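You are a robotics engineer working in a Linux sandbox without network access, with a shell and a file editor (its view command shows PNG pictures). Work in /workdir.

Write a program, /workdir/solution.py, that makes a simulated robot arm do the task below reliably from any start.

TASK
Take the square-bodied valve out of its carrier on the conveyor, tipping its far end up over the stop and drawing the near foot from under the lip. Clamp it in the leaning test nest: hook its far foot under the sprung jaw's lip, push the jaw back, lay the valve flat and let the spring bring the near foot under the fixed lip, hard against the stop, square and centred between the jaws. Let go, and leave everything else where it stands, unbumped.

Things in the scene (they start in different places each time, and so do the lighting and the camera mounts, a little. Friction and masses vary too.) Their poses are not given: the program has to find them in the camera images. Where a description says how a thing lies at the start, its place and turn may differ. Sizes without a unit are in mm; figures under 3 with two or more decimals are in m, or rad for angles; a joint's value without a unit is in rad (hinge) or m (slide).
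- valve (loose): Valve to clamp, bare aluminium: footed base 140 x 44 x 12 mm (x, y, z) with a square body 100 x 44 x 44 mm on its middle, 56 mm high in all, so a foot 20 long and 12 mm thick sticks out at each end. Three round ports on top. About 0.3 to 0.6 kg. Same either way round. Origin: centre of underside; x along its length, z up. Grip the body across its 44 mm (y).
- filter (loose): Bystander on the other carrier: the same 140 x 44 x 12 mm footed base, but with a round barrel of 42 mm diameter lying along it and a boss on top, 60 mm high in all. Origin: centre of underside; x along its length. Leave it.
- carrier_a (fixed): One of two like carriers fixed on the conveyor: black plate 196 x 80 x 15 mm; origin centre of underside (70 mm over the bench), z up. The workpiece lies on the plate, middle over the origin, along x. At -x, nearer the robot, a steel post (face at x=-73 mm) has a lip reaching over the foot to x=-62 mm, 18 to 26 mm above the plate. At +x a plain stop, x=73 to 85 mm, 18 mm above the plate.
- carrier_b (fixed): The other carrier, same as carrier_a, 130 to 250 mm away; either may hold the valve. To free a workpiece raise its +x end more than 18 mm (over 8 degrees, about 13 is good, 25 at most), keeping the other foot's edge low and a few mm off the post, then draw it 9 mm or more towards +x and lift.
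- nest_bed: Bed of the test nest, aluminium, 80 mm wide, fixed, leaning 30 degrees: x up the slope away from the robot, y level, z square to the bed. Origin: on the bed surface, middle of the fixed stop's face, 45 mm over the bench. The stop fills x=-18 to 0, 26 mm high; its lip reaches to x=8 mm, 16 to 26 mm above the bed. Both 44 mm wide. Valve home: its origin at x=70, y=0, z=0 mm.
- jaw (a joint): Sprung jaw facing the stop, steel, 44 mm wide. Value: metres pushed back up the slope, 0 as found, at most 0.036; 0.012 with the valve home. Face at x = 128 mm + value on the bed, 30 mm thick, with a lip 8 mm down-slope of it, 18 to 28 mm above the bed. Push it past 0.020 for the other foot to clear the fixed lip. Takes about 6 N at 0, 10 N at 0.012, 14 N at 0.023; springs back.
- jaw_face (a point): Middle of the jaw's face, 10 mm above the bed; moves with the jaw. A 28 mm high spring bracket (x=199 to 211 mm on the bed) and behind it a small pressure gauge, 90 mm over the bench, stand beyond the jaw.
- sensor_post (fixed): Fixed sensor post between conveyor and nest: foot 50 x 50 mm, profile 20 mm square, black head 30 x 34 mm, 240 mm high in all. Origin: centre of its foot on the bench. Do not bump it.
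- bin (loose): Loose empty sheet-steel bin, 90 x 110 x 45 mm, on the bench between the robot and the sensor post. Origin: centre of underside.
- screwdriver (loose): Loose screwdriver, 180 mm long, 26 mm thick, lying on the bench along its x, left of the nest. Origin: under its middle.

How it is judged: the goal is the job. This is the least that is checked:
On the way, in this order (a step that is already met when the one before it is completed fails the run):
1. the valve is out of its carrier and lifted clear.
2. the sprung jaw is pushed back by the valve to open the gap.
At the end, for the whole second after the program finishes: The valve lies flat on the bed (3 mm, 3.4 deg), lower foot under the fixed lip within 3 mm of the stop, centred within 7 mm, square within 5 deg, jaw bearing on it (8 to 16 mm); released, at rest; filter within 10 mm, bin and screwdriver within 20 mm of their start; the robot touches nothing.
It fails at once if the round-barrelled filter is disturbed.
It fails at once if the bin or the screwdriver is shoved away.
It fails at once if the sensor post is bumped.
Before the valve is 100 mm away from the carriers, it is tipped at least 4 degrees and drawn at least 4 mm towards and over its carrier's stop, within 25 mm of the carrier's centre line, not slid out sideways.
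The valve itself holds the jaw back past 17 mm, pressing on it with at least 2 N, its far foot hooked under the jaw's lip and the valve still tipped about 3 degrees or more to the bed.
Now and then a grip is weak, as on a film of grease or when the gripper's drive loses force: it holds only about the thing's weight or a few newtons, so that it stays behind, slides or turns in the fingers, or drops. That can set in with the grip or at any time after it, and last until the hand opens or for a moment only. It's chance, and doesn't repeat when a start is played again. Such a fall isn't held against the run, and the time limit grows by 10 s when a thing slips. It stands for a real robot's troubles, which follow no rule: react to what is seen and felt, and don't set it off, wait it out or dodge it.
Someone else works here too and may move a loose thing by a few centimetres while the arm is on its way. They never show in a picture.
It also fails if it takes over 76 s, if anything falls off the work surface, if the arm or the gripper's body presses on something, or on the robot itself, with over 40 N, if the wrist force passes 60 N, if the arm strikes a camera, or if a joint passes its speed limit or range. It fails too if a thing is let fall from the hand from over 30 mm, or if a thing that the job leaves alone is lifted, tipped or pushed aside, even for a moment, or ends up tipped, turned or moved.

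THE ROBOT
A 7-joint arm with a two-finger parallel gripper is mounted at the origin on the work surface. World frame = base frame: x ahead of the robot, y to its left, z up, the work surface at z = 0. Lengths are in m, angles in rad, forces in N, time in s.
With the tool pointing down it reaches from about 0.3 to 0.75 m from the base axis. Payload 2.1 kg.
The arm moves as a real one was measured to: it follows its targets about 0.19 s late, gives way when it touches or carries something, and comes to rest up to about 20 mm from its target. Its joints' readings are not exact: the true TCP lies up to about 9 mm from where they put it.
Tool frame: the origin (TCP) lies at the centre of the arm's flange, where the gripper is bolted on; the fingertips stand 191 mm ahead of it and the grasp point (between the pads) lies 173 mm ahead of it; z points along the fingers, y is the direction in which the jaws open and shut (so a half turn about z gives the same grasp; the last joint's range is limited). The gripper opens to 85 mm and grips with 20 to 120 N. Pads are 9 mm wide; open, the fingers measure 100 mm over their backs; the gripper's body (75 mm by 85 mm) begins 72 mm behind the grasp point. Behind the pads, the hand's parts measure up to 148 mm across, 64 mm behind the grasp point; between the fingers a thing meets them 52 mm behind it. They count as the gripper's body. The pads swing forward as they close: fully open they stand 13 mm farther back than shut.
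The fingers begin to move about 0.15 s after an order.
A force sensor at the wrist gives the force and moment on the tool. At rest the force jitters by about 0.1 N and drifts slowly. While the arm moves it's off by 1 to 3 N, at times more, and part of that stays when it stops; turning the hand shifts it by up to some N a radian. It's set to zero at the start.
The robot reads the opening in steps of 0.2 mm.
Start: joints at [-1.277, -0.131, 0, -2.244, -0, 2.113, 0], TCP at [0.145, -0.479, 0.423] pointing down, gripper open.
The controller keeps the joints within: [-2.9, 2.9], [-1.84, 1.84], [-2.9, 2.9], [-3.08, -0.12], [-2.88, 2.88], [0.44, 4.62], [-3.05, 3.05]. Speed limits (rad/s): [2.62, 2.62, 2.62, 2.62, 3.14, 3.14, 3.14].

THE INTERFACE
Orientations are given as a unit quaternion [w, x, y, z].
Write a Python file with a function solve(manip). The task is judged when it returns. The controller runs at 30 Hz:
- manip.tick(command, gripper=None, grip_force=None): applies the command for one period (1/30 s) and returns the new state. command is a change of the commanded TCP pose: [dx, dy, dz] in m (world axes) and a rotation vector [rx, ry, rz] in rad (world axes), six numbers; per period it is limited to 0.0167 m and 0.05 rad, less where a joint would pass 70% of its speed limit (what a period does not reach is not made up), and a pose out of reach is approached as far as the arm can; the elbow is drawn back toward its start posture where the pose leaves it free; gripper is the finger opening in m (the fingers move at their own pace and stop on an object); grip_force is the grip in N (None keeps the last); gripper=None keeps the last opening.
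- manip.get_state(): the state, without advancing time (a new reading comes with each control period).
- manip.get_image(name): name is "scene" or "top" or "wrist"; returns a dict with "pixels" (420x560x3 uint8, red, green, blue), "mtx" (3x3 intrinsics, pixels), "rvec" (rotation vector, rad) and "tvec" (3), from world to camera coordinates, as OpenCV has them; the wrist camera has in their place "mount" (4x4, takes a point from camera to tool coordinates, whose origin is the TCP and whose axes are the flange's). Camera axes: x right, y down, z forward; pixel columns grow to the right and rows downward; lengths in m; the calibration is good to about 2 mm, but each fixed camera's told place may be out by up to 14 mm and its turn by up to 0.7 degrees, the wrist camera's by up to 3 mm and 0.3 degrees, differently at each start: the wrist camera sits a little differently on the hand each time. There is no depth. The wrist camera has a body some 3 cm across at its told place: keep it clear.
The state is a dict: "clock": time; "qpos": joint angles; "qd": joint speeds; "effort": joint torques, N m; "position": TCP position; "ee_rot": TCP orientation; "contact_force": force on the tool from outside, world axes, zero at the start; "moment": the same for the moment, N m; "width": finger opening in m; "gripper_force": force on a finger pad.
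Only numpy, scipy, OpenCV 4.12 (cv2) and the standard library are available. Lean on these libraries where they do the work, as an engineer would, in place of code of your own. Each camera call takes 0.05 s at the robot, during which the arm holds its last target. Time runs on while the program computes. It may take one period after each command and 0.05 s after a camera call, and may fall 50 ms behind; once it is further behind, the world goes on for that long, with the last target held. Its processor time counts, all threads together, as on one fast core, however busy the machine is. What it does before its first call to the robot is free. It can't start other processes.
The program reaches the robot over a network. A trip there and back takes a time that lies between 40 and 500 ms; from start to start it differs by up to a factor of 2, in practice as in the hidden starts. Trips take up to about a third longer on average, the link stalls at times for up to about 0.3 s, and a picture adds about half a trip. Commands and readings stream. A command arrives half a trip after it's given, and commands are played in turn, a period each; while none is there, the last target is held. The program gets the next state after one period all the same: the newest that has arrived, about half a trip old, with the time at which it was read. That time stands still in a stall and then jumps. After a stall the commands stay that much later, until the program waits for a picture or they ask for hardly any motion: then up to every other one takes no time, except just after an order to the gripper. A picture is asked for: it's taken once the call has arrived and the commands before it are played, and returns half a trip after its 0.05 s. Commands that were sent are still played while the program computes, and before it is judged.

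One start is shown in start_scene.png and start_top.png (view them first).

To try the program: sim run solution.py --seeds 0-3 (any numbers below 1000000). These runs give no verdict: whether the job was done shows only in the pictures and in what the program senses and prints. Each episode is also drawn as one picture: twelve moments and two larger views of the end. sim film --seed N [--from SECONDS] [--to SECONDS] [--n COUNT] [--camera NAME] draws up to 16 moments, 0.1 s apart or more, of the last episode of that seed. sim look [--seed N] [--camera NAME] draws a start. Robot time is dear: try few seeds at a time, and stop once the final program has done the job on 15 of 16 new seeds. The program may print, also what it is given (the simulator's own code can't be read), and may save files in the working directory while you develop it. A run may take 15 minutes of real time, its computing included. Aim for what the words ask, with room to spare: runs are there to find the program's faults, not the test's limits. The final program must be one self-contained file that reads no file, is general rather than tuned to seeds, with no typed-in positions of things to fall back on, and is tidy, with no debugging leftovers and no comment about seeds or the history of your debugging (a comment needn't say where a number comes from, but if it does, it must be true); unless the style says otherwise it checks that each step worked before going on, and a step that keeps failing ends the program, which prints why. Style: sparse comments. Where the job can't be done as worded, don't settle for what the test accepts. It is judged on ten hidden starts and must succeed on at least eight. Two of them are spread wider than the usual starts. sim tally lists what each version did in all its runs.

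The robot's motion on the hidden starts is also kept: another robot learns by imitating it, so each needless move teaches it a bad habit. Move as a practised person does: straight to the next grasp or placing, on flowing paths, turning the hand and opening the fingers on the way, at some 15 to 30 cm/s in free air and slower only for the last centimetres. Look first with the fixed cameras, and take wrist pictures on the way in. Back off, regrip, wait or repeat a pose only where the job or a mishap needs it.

View /workdir/start_scene.png

View /workdir/start_top.png

```bash
cd /workdir; ls -la; sim --help; sim run --help; sim look --help; sim film --help; nproc; python3 -V
```

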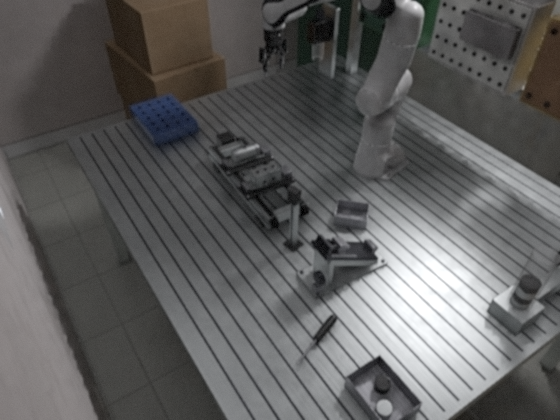

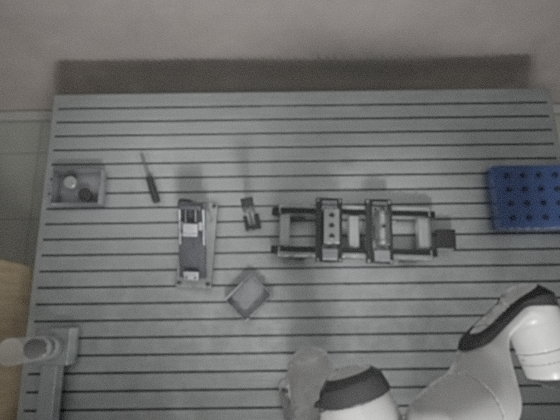

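```text
total 648
drwxr-xr-x  3 agent agent   4096 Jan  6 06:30 .
drwxr-xr-x 23 root  root    4096 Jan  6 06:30 ..
drwxr-xr-x  2 agent agent   4096 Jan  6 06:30 pics
-rw-r--r--  1 agent agent 330242 Jan  1  1970 start_scene.png
-rw-r--r--  1 agent agent 317085 Jan  1  1970 start_top.png
usage: sim [-h] {run,look,film,tally} ...

positional arguments:
  {run,look,film,tally}

options:
  -h, --help            show this help message and exit
usage: sim run [-h] [--seeds SEEDS] [--film] program

positional arguments:
  program

options:
  -h, --help     show this help message and exit
  --seeds SEEDS
  --film
usage: sim look [-h] [--seed SEED] [--camera CAMERA]

options:
  -h, --help       show this help message and exit
  --seed SEED
  --camera CAMERA
usage: sim film [-h] [--seed SEED] [--from START] [--to STOP] [--n N]
                [--camera CAMERA]

options:
  -h, --help       show this help message and exit
  --seed SEED
  --from START
  --to STOP
  --n N
  --camera CAMERA
4
Python 3.13.15
```

```bash
cd /workdir; mkdir -p d; cat > grab.py <<'E'
import numpy as np, pickle, time, os
def solve(m):
    out={}
    s=m.get_state(); print(s)
    for n in ('top','scene','wrist'):
        out[n]=m.get_image(n); print(n,{k:v for k,v in out[n].items() if k!='pixels'}, m.get_state()['clock'])
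    out['s']=s
    k=len(os.listdir('/workdir/d'))
    pickle.dump(out,open(f'/workdir/d/g{k}_{os.getpid()}.pkl','wb'))
E
sim run grab.py --seeds 0-1; ls d pics; sim look --seed 2 --camera wrist; sim look --seed 2 --camera top; sim tally
```

```text
seed 0: ran (2.51 s)
  peaks (forces smoothed over 0.04 s; joint_speed as a share of its limit): {'wrist_N': 0.08, 'joint_speed': 0.0}
  printed:
    {'clock': 0.0, 'qpos': array([-1.27703036e+00, -1.28432300e-01,  5.85078130e-05, -2.24487310e+00,
           -2.06883529e-07,  2.11258547e+00,  5.76954643e-05]), 'qd': array([-9.51368597e-04, -7.12695054e-04, -4.77689197e-04, -6.29929293e-05,
            8.18149702e-04,  1.15080564e-03, -4.19603993e-04]), 'effort': array([-4.68010228e-03, -2.69183322e+01, -1.18773173e-01,  2.35056954e+01,
            6.83248410e-01,  2.50092222e+00, -1.54160098e-02]), 'position': array([ 0.14480483, -0.47856154,  0.42083577]), 'ee_rot': array([-0.00114573,  0.80298024, -0.59600254, -0.00155023]), 'contact_force': array([0., 0., 0.]), 'moment': array([-0.00192328, -0.00124405, -0.00289292]), 'gripper_force': 0.0, 'width': 0.085466}
    top {'mtx': array([[437.41396165,   0.        , 274.69879664],
           [  0.        , 437.41396165, 211.90440524],
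           [  0.        ,   0.        ,   1.        ]]), 'rvec': array([ 2.0737236 , -2.13336867,  0.2354491 ]), 'tvec': array([0.10876502, 0.50252194, 1.2762463 ])} 0.2667
    scene {'mtx': array([[479.98548531,   0.        , 277.5026647 ],
           [  0.        , 479.98548531, 213.00673395],
           [  0.        ,   0.        ,   1.        ]]), 'rvec': array([ 0.74891928,  2.59748892, -1.08404543]), 'tvec': array([ 0.33141431, -0.17912919,  1.87661295])} 0.675
    wrist {'mtx': array([[311.07648005,   0.        , 275.2366981 ],
           [  0.        , 311.07648005, 215.84458371],
           [  0.        ,   0.        ,   1.        ]]), 'mount': array([[ 8.33735231e-04,  9.56153755e-01,  2.92863966e-01,
            -8.29150218e-02],
           [-9.99999212e-01,  1.07206448e-03, -6.53285923e-04,
             8.31877683e-03],
           [-9.38610844e-04, -2.92863191e-01,  9.56153895e-01,
             2.02807281e-02],
           [ 0.00000000e+00,  0.00000000e+00,  0.00000000e+00,
             1.00000000e+00]])} 1.0583
seed 1: ran (2.48 s)
  peaks (forces smoothed over 0.04 s; joint_speed as a share of its limit): {'wrist_N': 0.08, 'joint_speed': 0.0}
  printed:
    {'clock': 0.0, 'qpos': array([-1.27699334e+00, -1.28398371e-01,  6.87716972e-06, -2.24490995e+00,
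            1.02514119e-05,  2.11268340e+00, -1.54814700e-05]), 'qd': array([-0.00082432, -0.00039003,  0.00117996,  0.00068865,  0.00092721,
            0.0004913 , -0.00017068]), 'effort': array([-4.00603307e-03, -2.69133165e+01, -1.16361936e-01,  2.35116661e+01,
            6.87716346e-01,  2.50284861e+00, -1.54945424e-02]), 'position': array([ 0.14479933, -0.47856821,  0.42081048]), 'ee_rot': array([-0.00114395,  0.80299623, -0.59598104, -0.00153464]), 'contact_force': array([0., 0., 0.]), 'moment': array([ 0.00285476, -0.00653157,  0.00193243]), 'gripper_force': 0.0, 'width': 0.085466}
    top {'mtx': array([[437.41396165,   0.        , 274.69879664],
           [  0.        , 437.41396165, 211.90440524],
           [  0.        ,   0.        ,   1.        ]]), 'rvec': array([ 2.05452844, -2.13433262,  0.23052694]), 'tvec': array([0.13984179, 0.48653057, 1.2919184 ])} 0.275
    scene {'mtx': array([[479.98548531,   0.        , 277.5026647 ],
           [  0.        , 479.98548531, 213.00673395],
           [  0.        ,   0.        ,   1.        ]]), 'rvec': array([ 0.76696642,  2.5930498 , -1.08789801]), 'tvec': array([ 0.34049992, -0.20448978,  1.83657757])} 0.5917
    wrist {'mtx': array([[311.07648005,   0.        , 275.2366981 ],
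           [  0.        , 311.07648005, 215.84458371],
           [  0.        ,   0.        ,   1.        ]]), 'mount': array([[ 8.33735231e-04,  9.56153755e-01,  2.92863966e-01,
            -8.29150578e-02],
           [-9.99999212e-01,  1.07206448e-03, -6.53285923e-04,
             8.31978164e-03],
           [-9.38610844e-04, -2.92863191e-01,  9.56153895e-01,
             2.02821560e-02],
           [ 0.00000000e+00,  0.00000000e+00,  0.00000000e+00,
             1.00000000e+00]])} 1.0667
2 run
d:
g0_861.pkl
g1_862.pkl

pics:
picture: /workdir/pics/look_1.png
picture: /workdir/pics/look_2.png
version 1, grab.py: 2 runs, on seeds 0-1; peak wrist force 0 N, highest fall 0 mm, largest shift of a thing to be left alone 0 mm
The program as it stands hasn't run.
```

```bash
cd /workdir; cat > v.py <<'E'
import pickle,cv2,glob,numpy as np
for i,f in enumerate(sorted(glob.glob('d/g*.pkl'))):
    o=pickle.load(open(f,'rb'))
    for n in('top','scene'):
        R=cv2.Rodrigues(o[n]['rvec'])[0]; print(n,-R.T@o[n]['tvec'])
    t=cv2.resize(o['top']['pixels'][130:340,120:480,::-1],None,fx=4,fy=4,interpolation=cv2.INTER_CUBIC)
    s=cv2.resize(o['scene']['pixels'][110:380,130:490,::-1],None,fx=4,fy=4,interpolation=cv2.INTER_CUBIC)
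    cv2.imwrite(f'd/v{i}.png',np.vstack([t,s]))
E
python3 v.py
```

View /workdir/d/v0.png

View /workdir/d/v1.png

View /workdir/pics/look_1.png

```text
top [0.21114731 0.09895602 1.35601891]
scene [1.07993932 1.0487517  1.18213782]
top [0.18374707 0.11254844 1.37072635]
scene [1.08619366 1.02967472 1.13610156]
```

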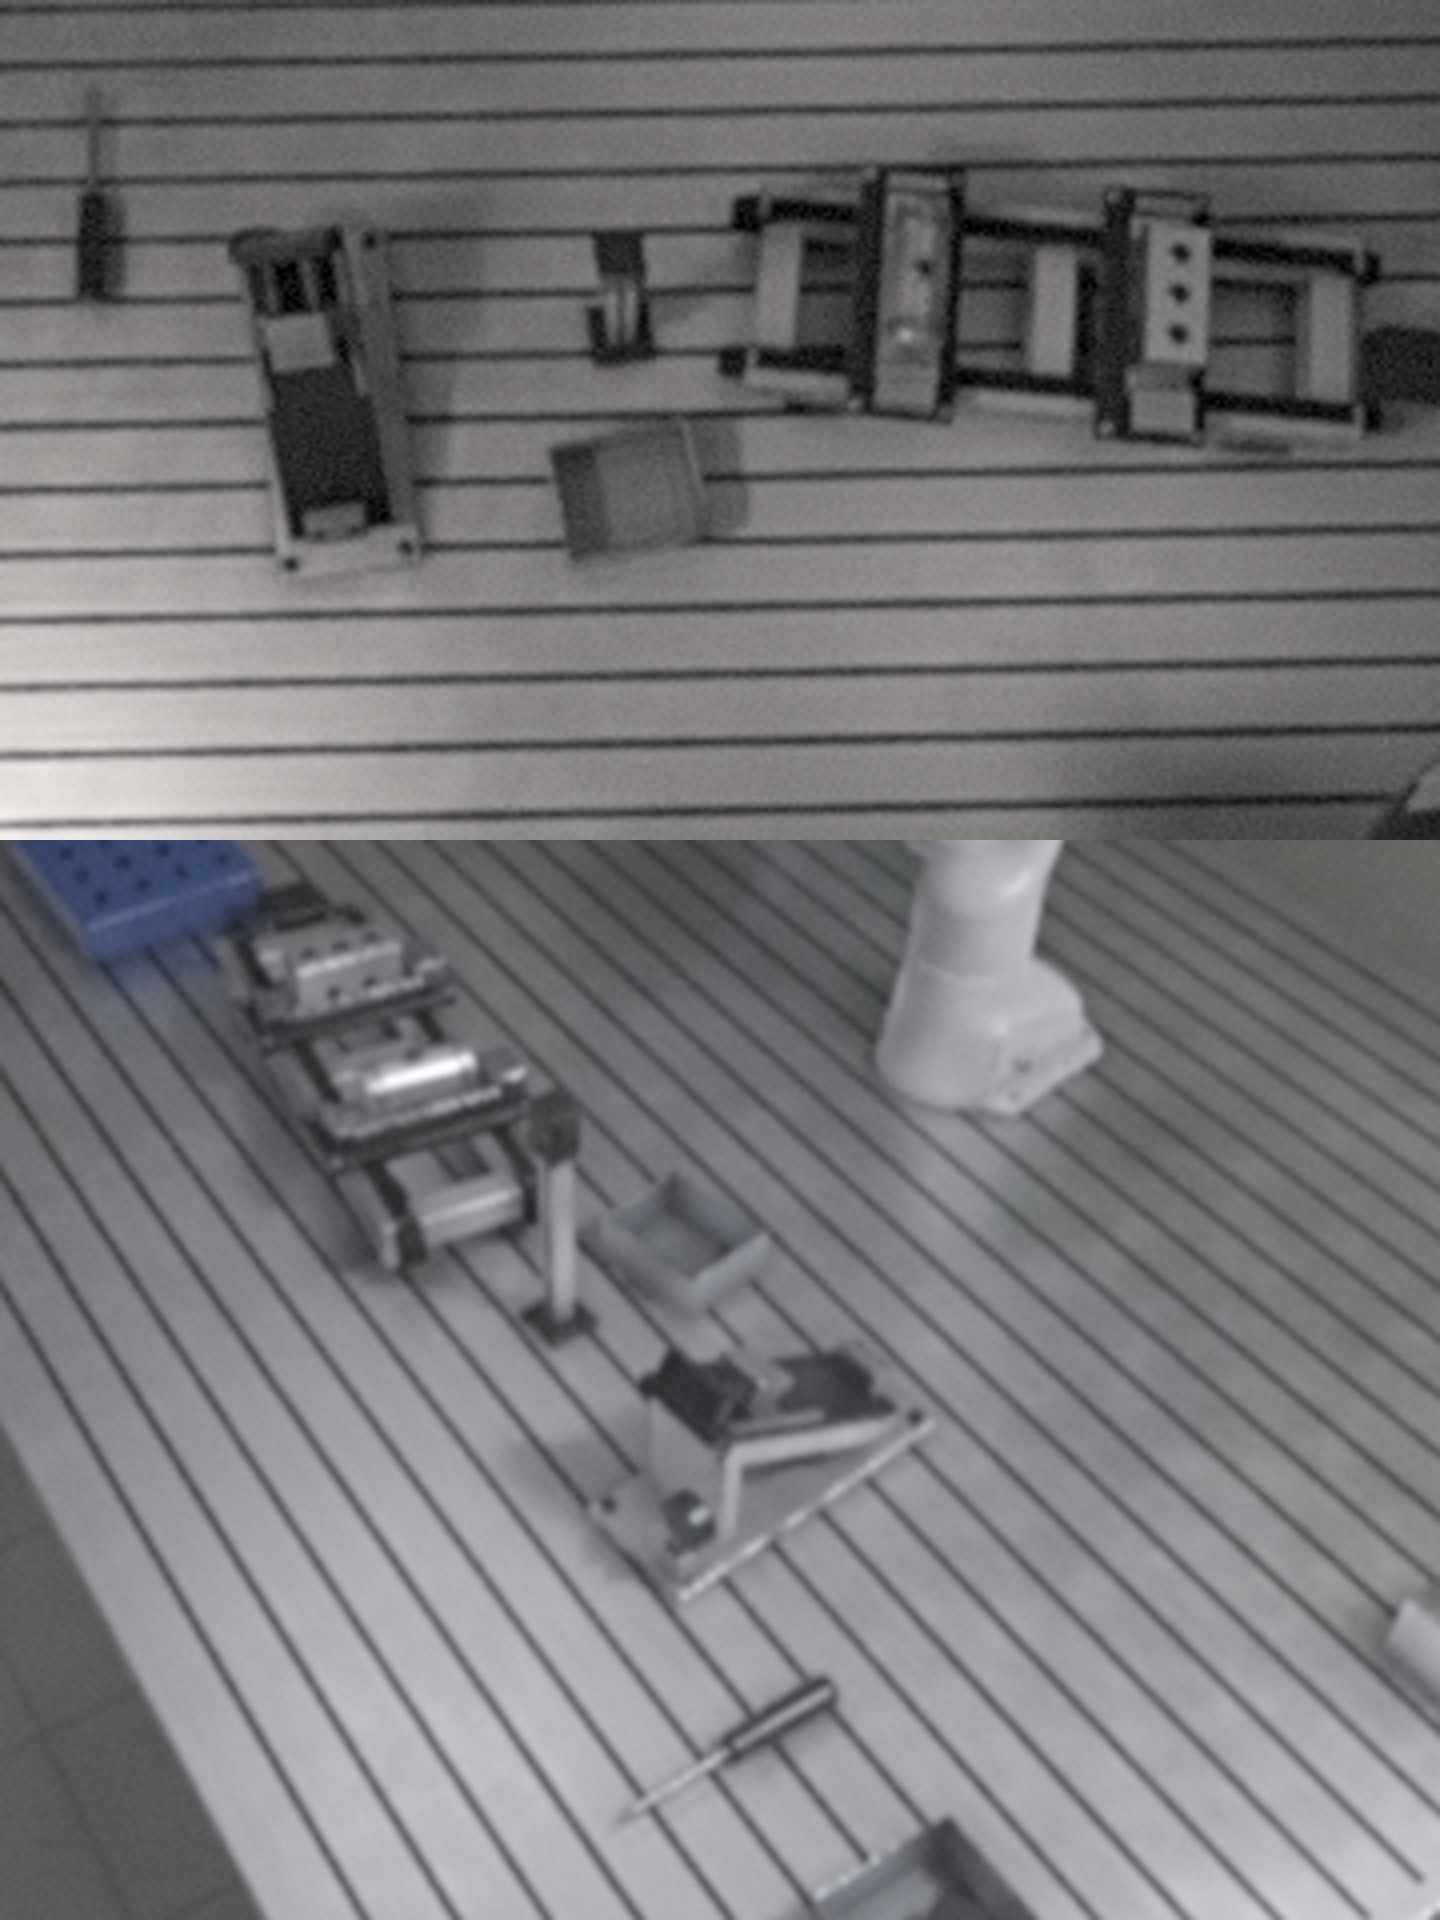

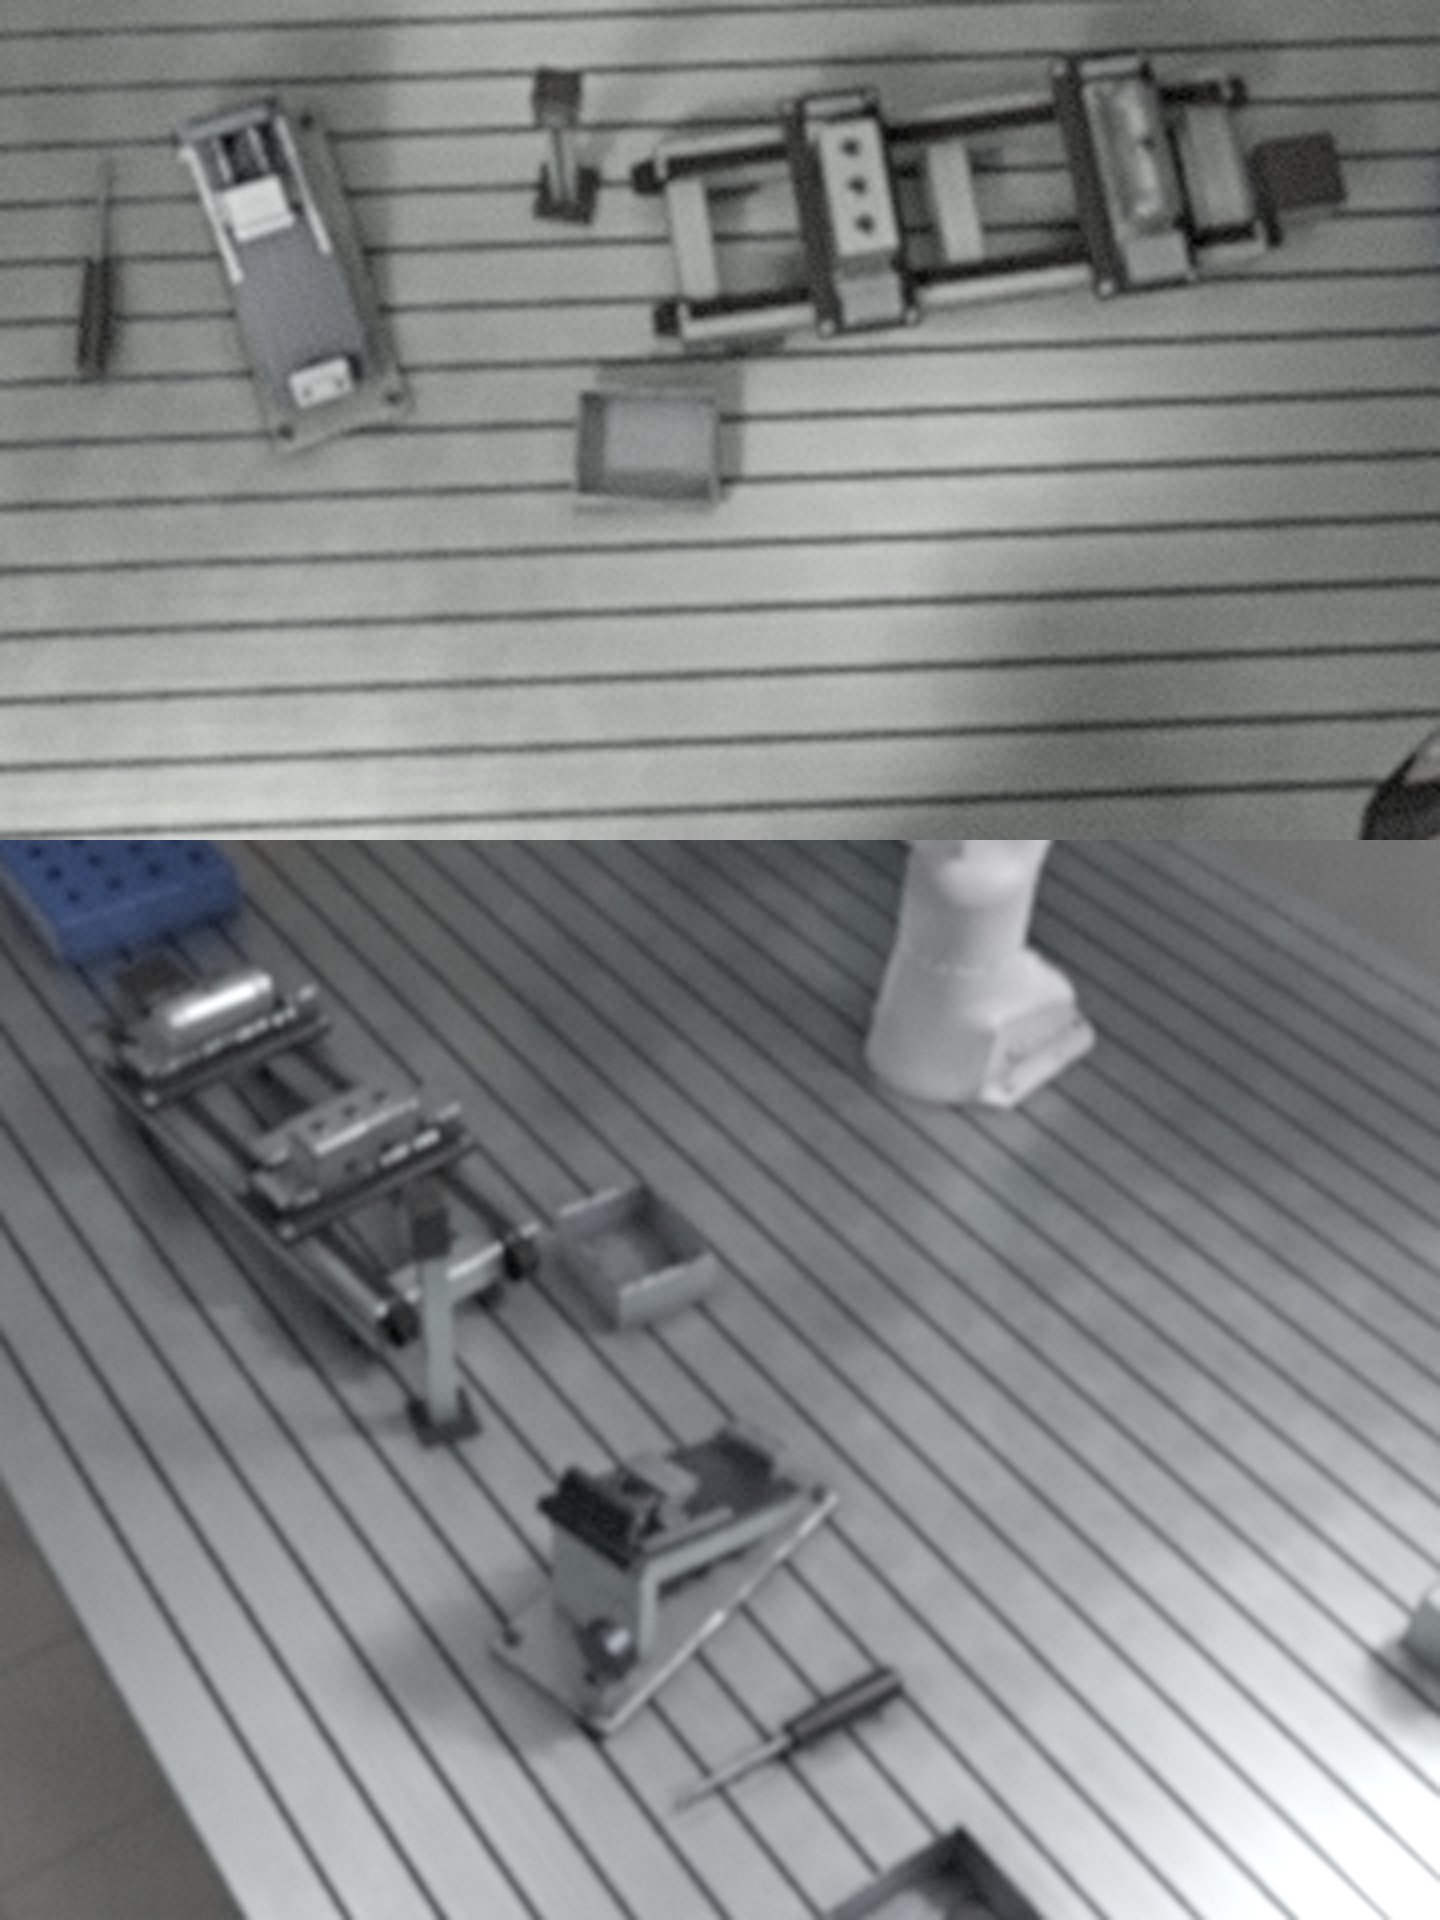

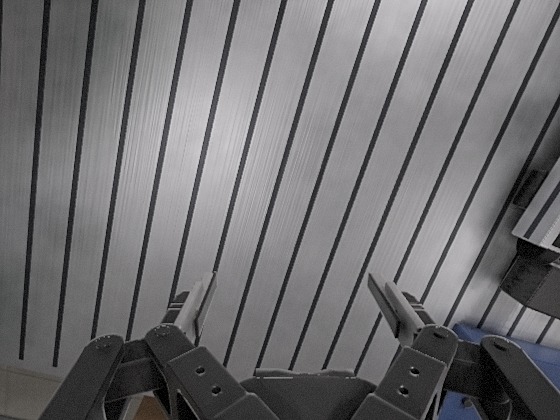

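```bash
cd /workdir; cat > ex1.py <<'E'
import numpy as np, pickle, cv2
from scipy.spatial.transform import Rotation as Ro
def bp(im,u,v,z):
    R=cv2.Rodrigues(im['rvec'])[0]; c=-R.T@im['tvec']; d=R.T@np.linalg.solve(im['mtx'],[u,v,1]); return c+d*(z-c[2])/d[2]
def tool(yaw,pitch): return Ro.from_euler('ZY',[yaw,-pitch])*Ro.from_euler('x',np.pi)
def solve(m):
    log=[];ims=[]
    top=m.get_image('top'); sc=m.get_image('scene')
    v=bp(top,415,203.2,.141); v2=bp(top,415.5,193,.141); n=bp(top,203.7,260,.065); n2=bp(top,194.5,215,.145)
    vy=np.arctan2(*(v2-v)[1::-1]); ny=np.arctan2(*(n2-n)[1::-1]); print(v,vy,n,ny)
    s=m.get_state(); C=[s['position'].copy(),Ro.from_quat(s['ee_rot'],scalar_first=True)]
    k=[0]
    def tick(p,R,**kw):
        s=m.tick(np.r_[p-C[0],(R*C[1].inv()).as_rotvec()],**kw); C[0]=p;C[1]=R
        log.append(dict(s,cp=p.copy(),cq=R.as_quat(scalar_first=True)))
    def go(g,R,T,wait=.8):
        p=g-R.apply([0,0,.173]); p0,R0=C; rv=(R*R0.inv()).as_rotvec(); N=int(T*30)
        for i in range(1,N+1):
            u=i/N; u=u*u*(3-2*u); tick(p0+u*(p-p0),Ro.from_rotvec(u*rv)*R0)
        for i in range(int(wait*30)): tick(*C)
    def pic():
        a=m.get_state(); im=m.get_image('wrist'); b=m.get_state(); ims.append((im,a,b,len(log))); print(a['clock'],b['clock'],b['position']-C[0],(Ro.from_quat(b['ee_rot'],scalar_first=True)*C[1].inv()).as_rotvec())
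    Rv=tool(vy,0)
    go(v+[0,0,.12],Rv,2.5);pic()
    go(v+[0,0,.06],Rv,1);pic()
    go(v+[0,.06,.06],Rv,1);pic()
    go(v+[0,-.06,.06],Rv,1.5);pic()
    go(v+[.06,0,.06],Rv,1.5);pic()
    go(v+[0,0,.06],Rv,1)
    for ax in range(3):
        for sg in (1,-1):
            go(v+[0,0,.06]+np.eye(3)[ax]*.025*(sg>0),Rv,1.6,.4)
    go(v+[0,0,.2],Rv,1,0)
    nc=n+Ro.from_euler('z',ny).apply([.06,0,.03])
    go(np.r_[nc[:2],.34],tool(ny,0),2.5);pic()
    go(nc+[0,0,.1],tool(ny,0),1.5);pic()
    go(nc+[-.03,0,.1],tool(ny,.25),1.2);pic()
    go(nc+[-.03,0,.07],tool(ny,.52),1.2);pic()
    go(nc+[-.02,.08,.08],tool(ny,.25),1.5);pic()
    go(nc+[-.02,-.06,.12],tool(ny,.25),1.5);pic()
    go(nc+[.07,0,.16],tool(ny,-.2),1.5);pic()
    for i in range(40): tick(*C,gripper=.044)
    pic()
    pickle.dump(dict(log=log,ims=ims,top=top,scene=sc),open('/workdir/d/ex1.pkl','wb'))
E
sim run ex1.py --seeds 0; python3 -c "
import pickle,cv2,numpy as np
o=pickle.load(open('d/ex1.pkl','rb')); I=[i[0]['pixels'][:,:,::-1] for i in o['ims']]
while len(I)%3: I.append(I[0]*0)
cv2.imwrite('d/a.png',np.vstack([np.hstack(I[i:i+3]) for i in range(0,len(I),3)]))
print(cv2.imread('pics/look_2.png').shape)
import matplotlib"
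```

View /workdir/d/a.png

```text
seed 0: ran (52.43 s)
  peaks (forces smoothed over 0.04 s; joint_speed as a share of its limit): {'wrist_N': 1.15, 'joint_speed': 0.32}
  printed:
    [ 0.50023244 -0.30679396  0.141     ] -0.14580186045928084 [0.36384025 0.30823867 0.065     ] 0.11808819182509252
    3.975 4.45 [-0.00347193  0.00311658 -0.00444721] [-0.00030969 -0.02081925 -0.02230019]
    6.2583 6.725 [ 0.00055839  0.00021381 -0.00130409] [ 0.01409489  0.00583255 -0.02198041]
    8.5167 8.9833 [ 0.00462976 -0.00440244 -0.00504877] [0.00903766 0.01404683 0.02065662]
    11.2583 11.6333 [-0.00265829  0.00515854 -0.00362924] [-0.0214306  -0.00663073 -0.01555077]
    13.925 14.3917 [-0.0058228   0.00025692 -0.00351921] [-0.010329   -0.01473092  0.02066885]
    32.5083 33.1333 [-0.00423188 -0.00454552 -0.00347479] [0.00983949 0.00879909 0.01673733]
    35.3917 35.9 [ 0.00072376 -0.00146109 -0.0001307 ] [0.00692716 0.01890126 0.01485055]
    37.9333 38.4167 [ 0.00506092  0.00224985 -0.00364166] [-0.00675713  0.02255569  0.0123108 ]
    40.375 40.875 [ 0.00191258  0.00221044 -0.00225584] [-0.01659021  0.0150721   0.00624377]
    43.1917 43.65 [-0.00423557 -0.00423976 -0.00327952] [ 0.01160525 -0.0185318  -0.01121841]
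    45.9667 46.5 [ 0.00383278  0.00464636 -0.00495476] [ 0.00496056 -0.00865275 -0.01162732]
    48.8083 49.2333 [-0.00410691 -0.00049998 -0.004221  ] [-0.01236838 -0.02806059 -0.0151712 ]
    50.6 50.9917 [-0.00409622 -0.00044855 -0.00427884] [-0.00845725 -0.0255097  -0.01446394]
seed 0 drawn, picture: /workdir/pics/film_3_0.png
1 run
(420, 560, 3)
Traceback (most recent call last):
  File "<string>", line 7, in <module>
    import matplotlib
ModuleNotFoundError: No module named 'matplotlib'
```

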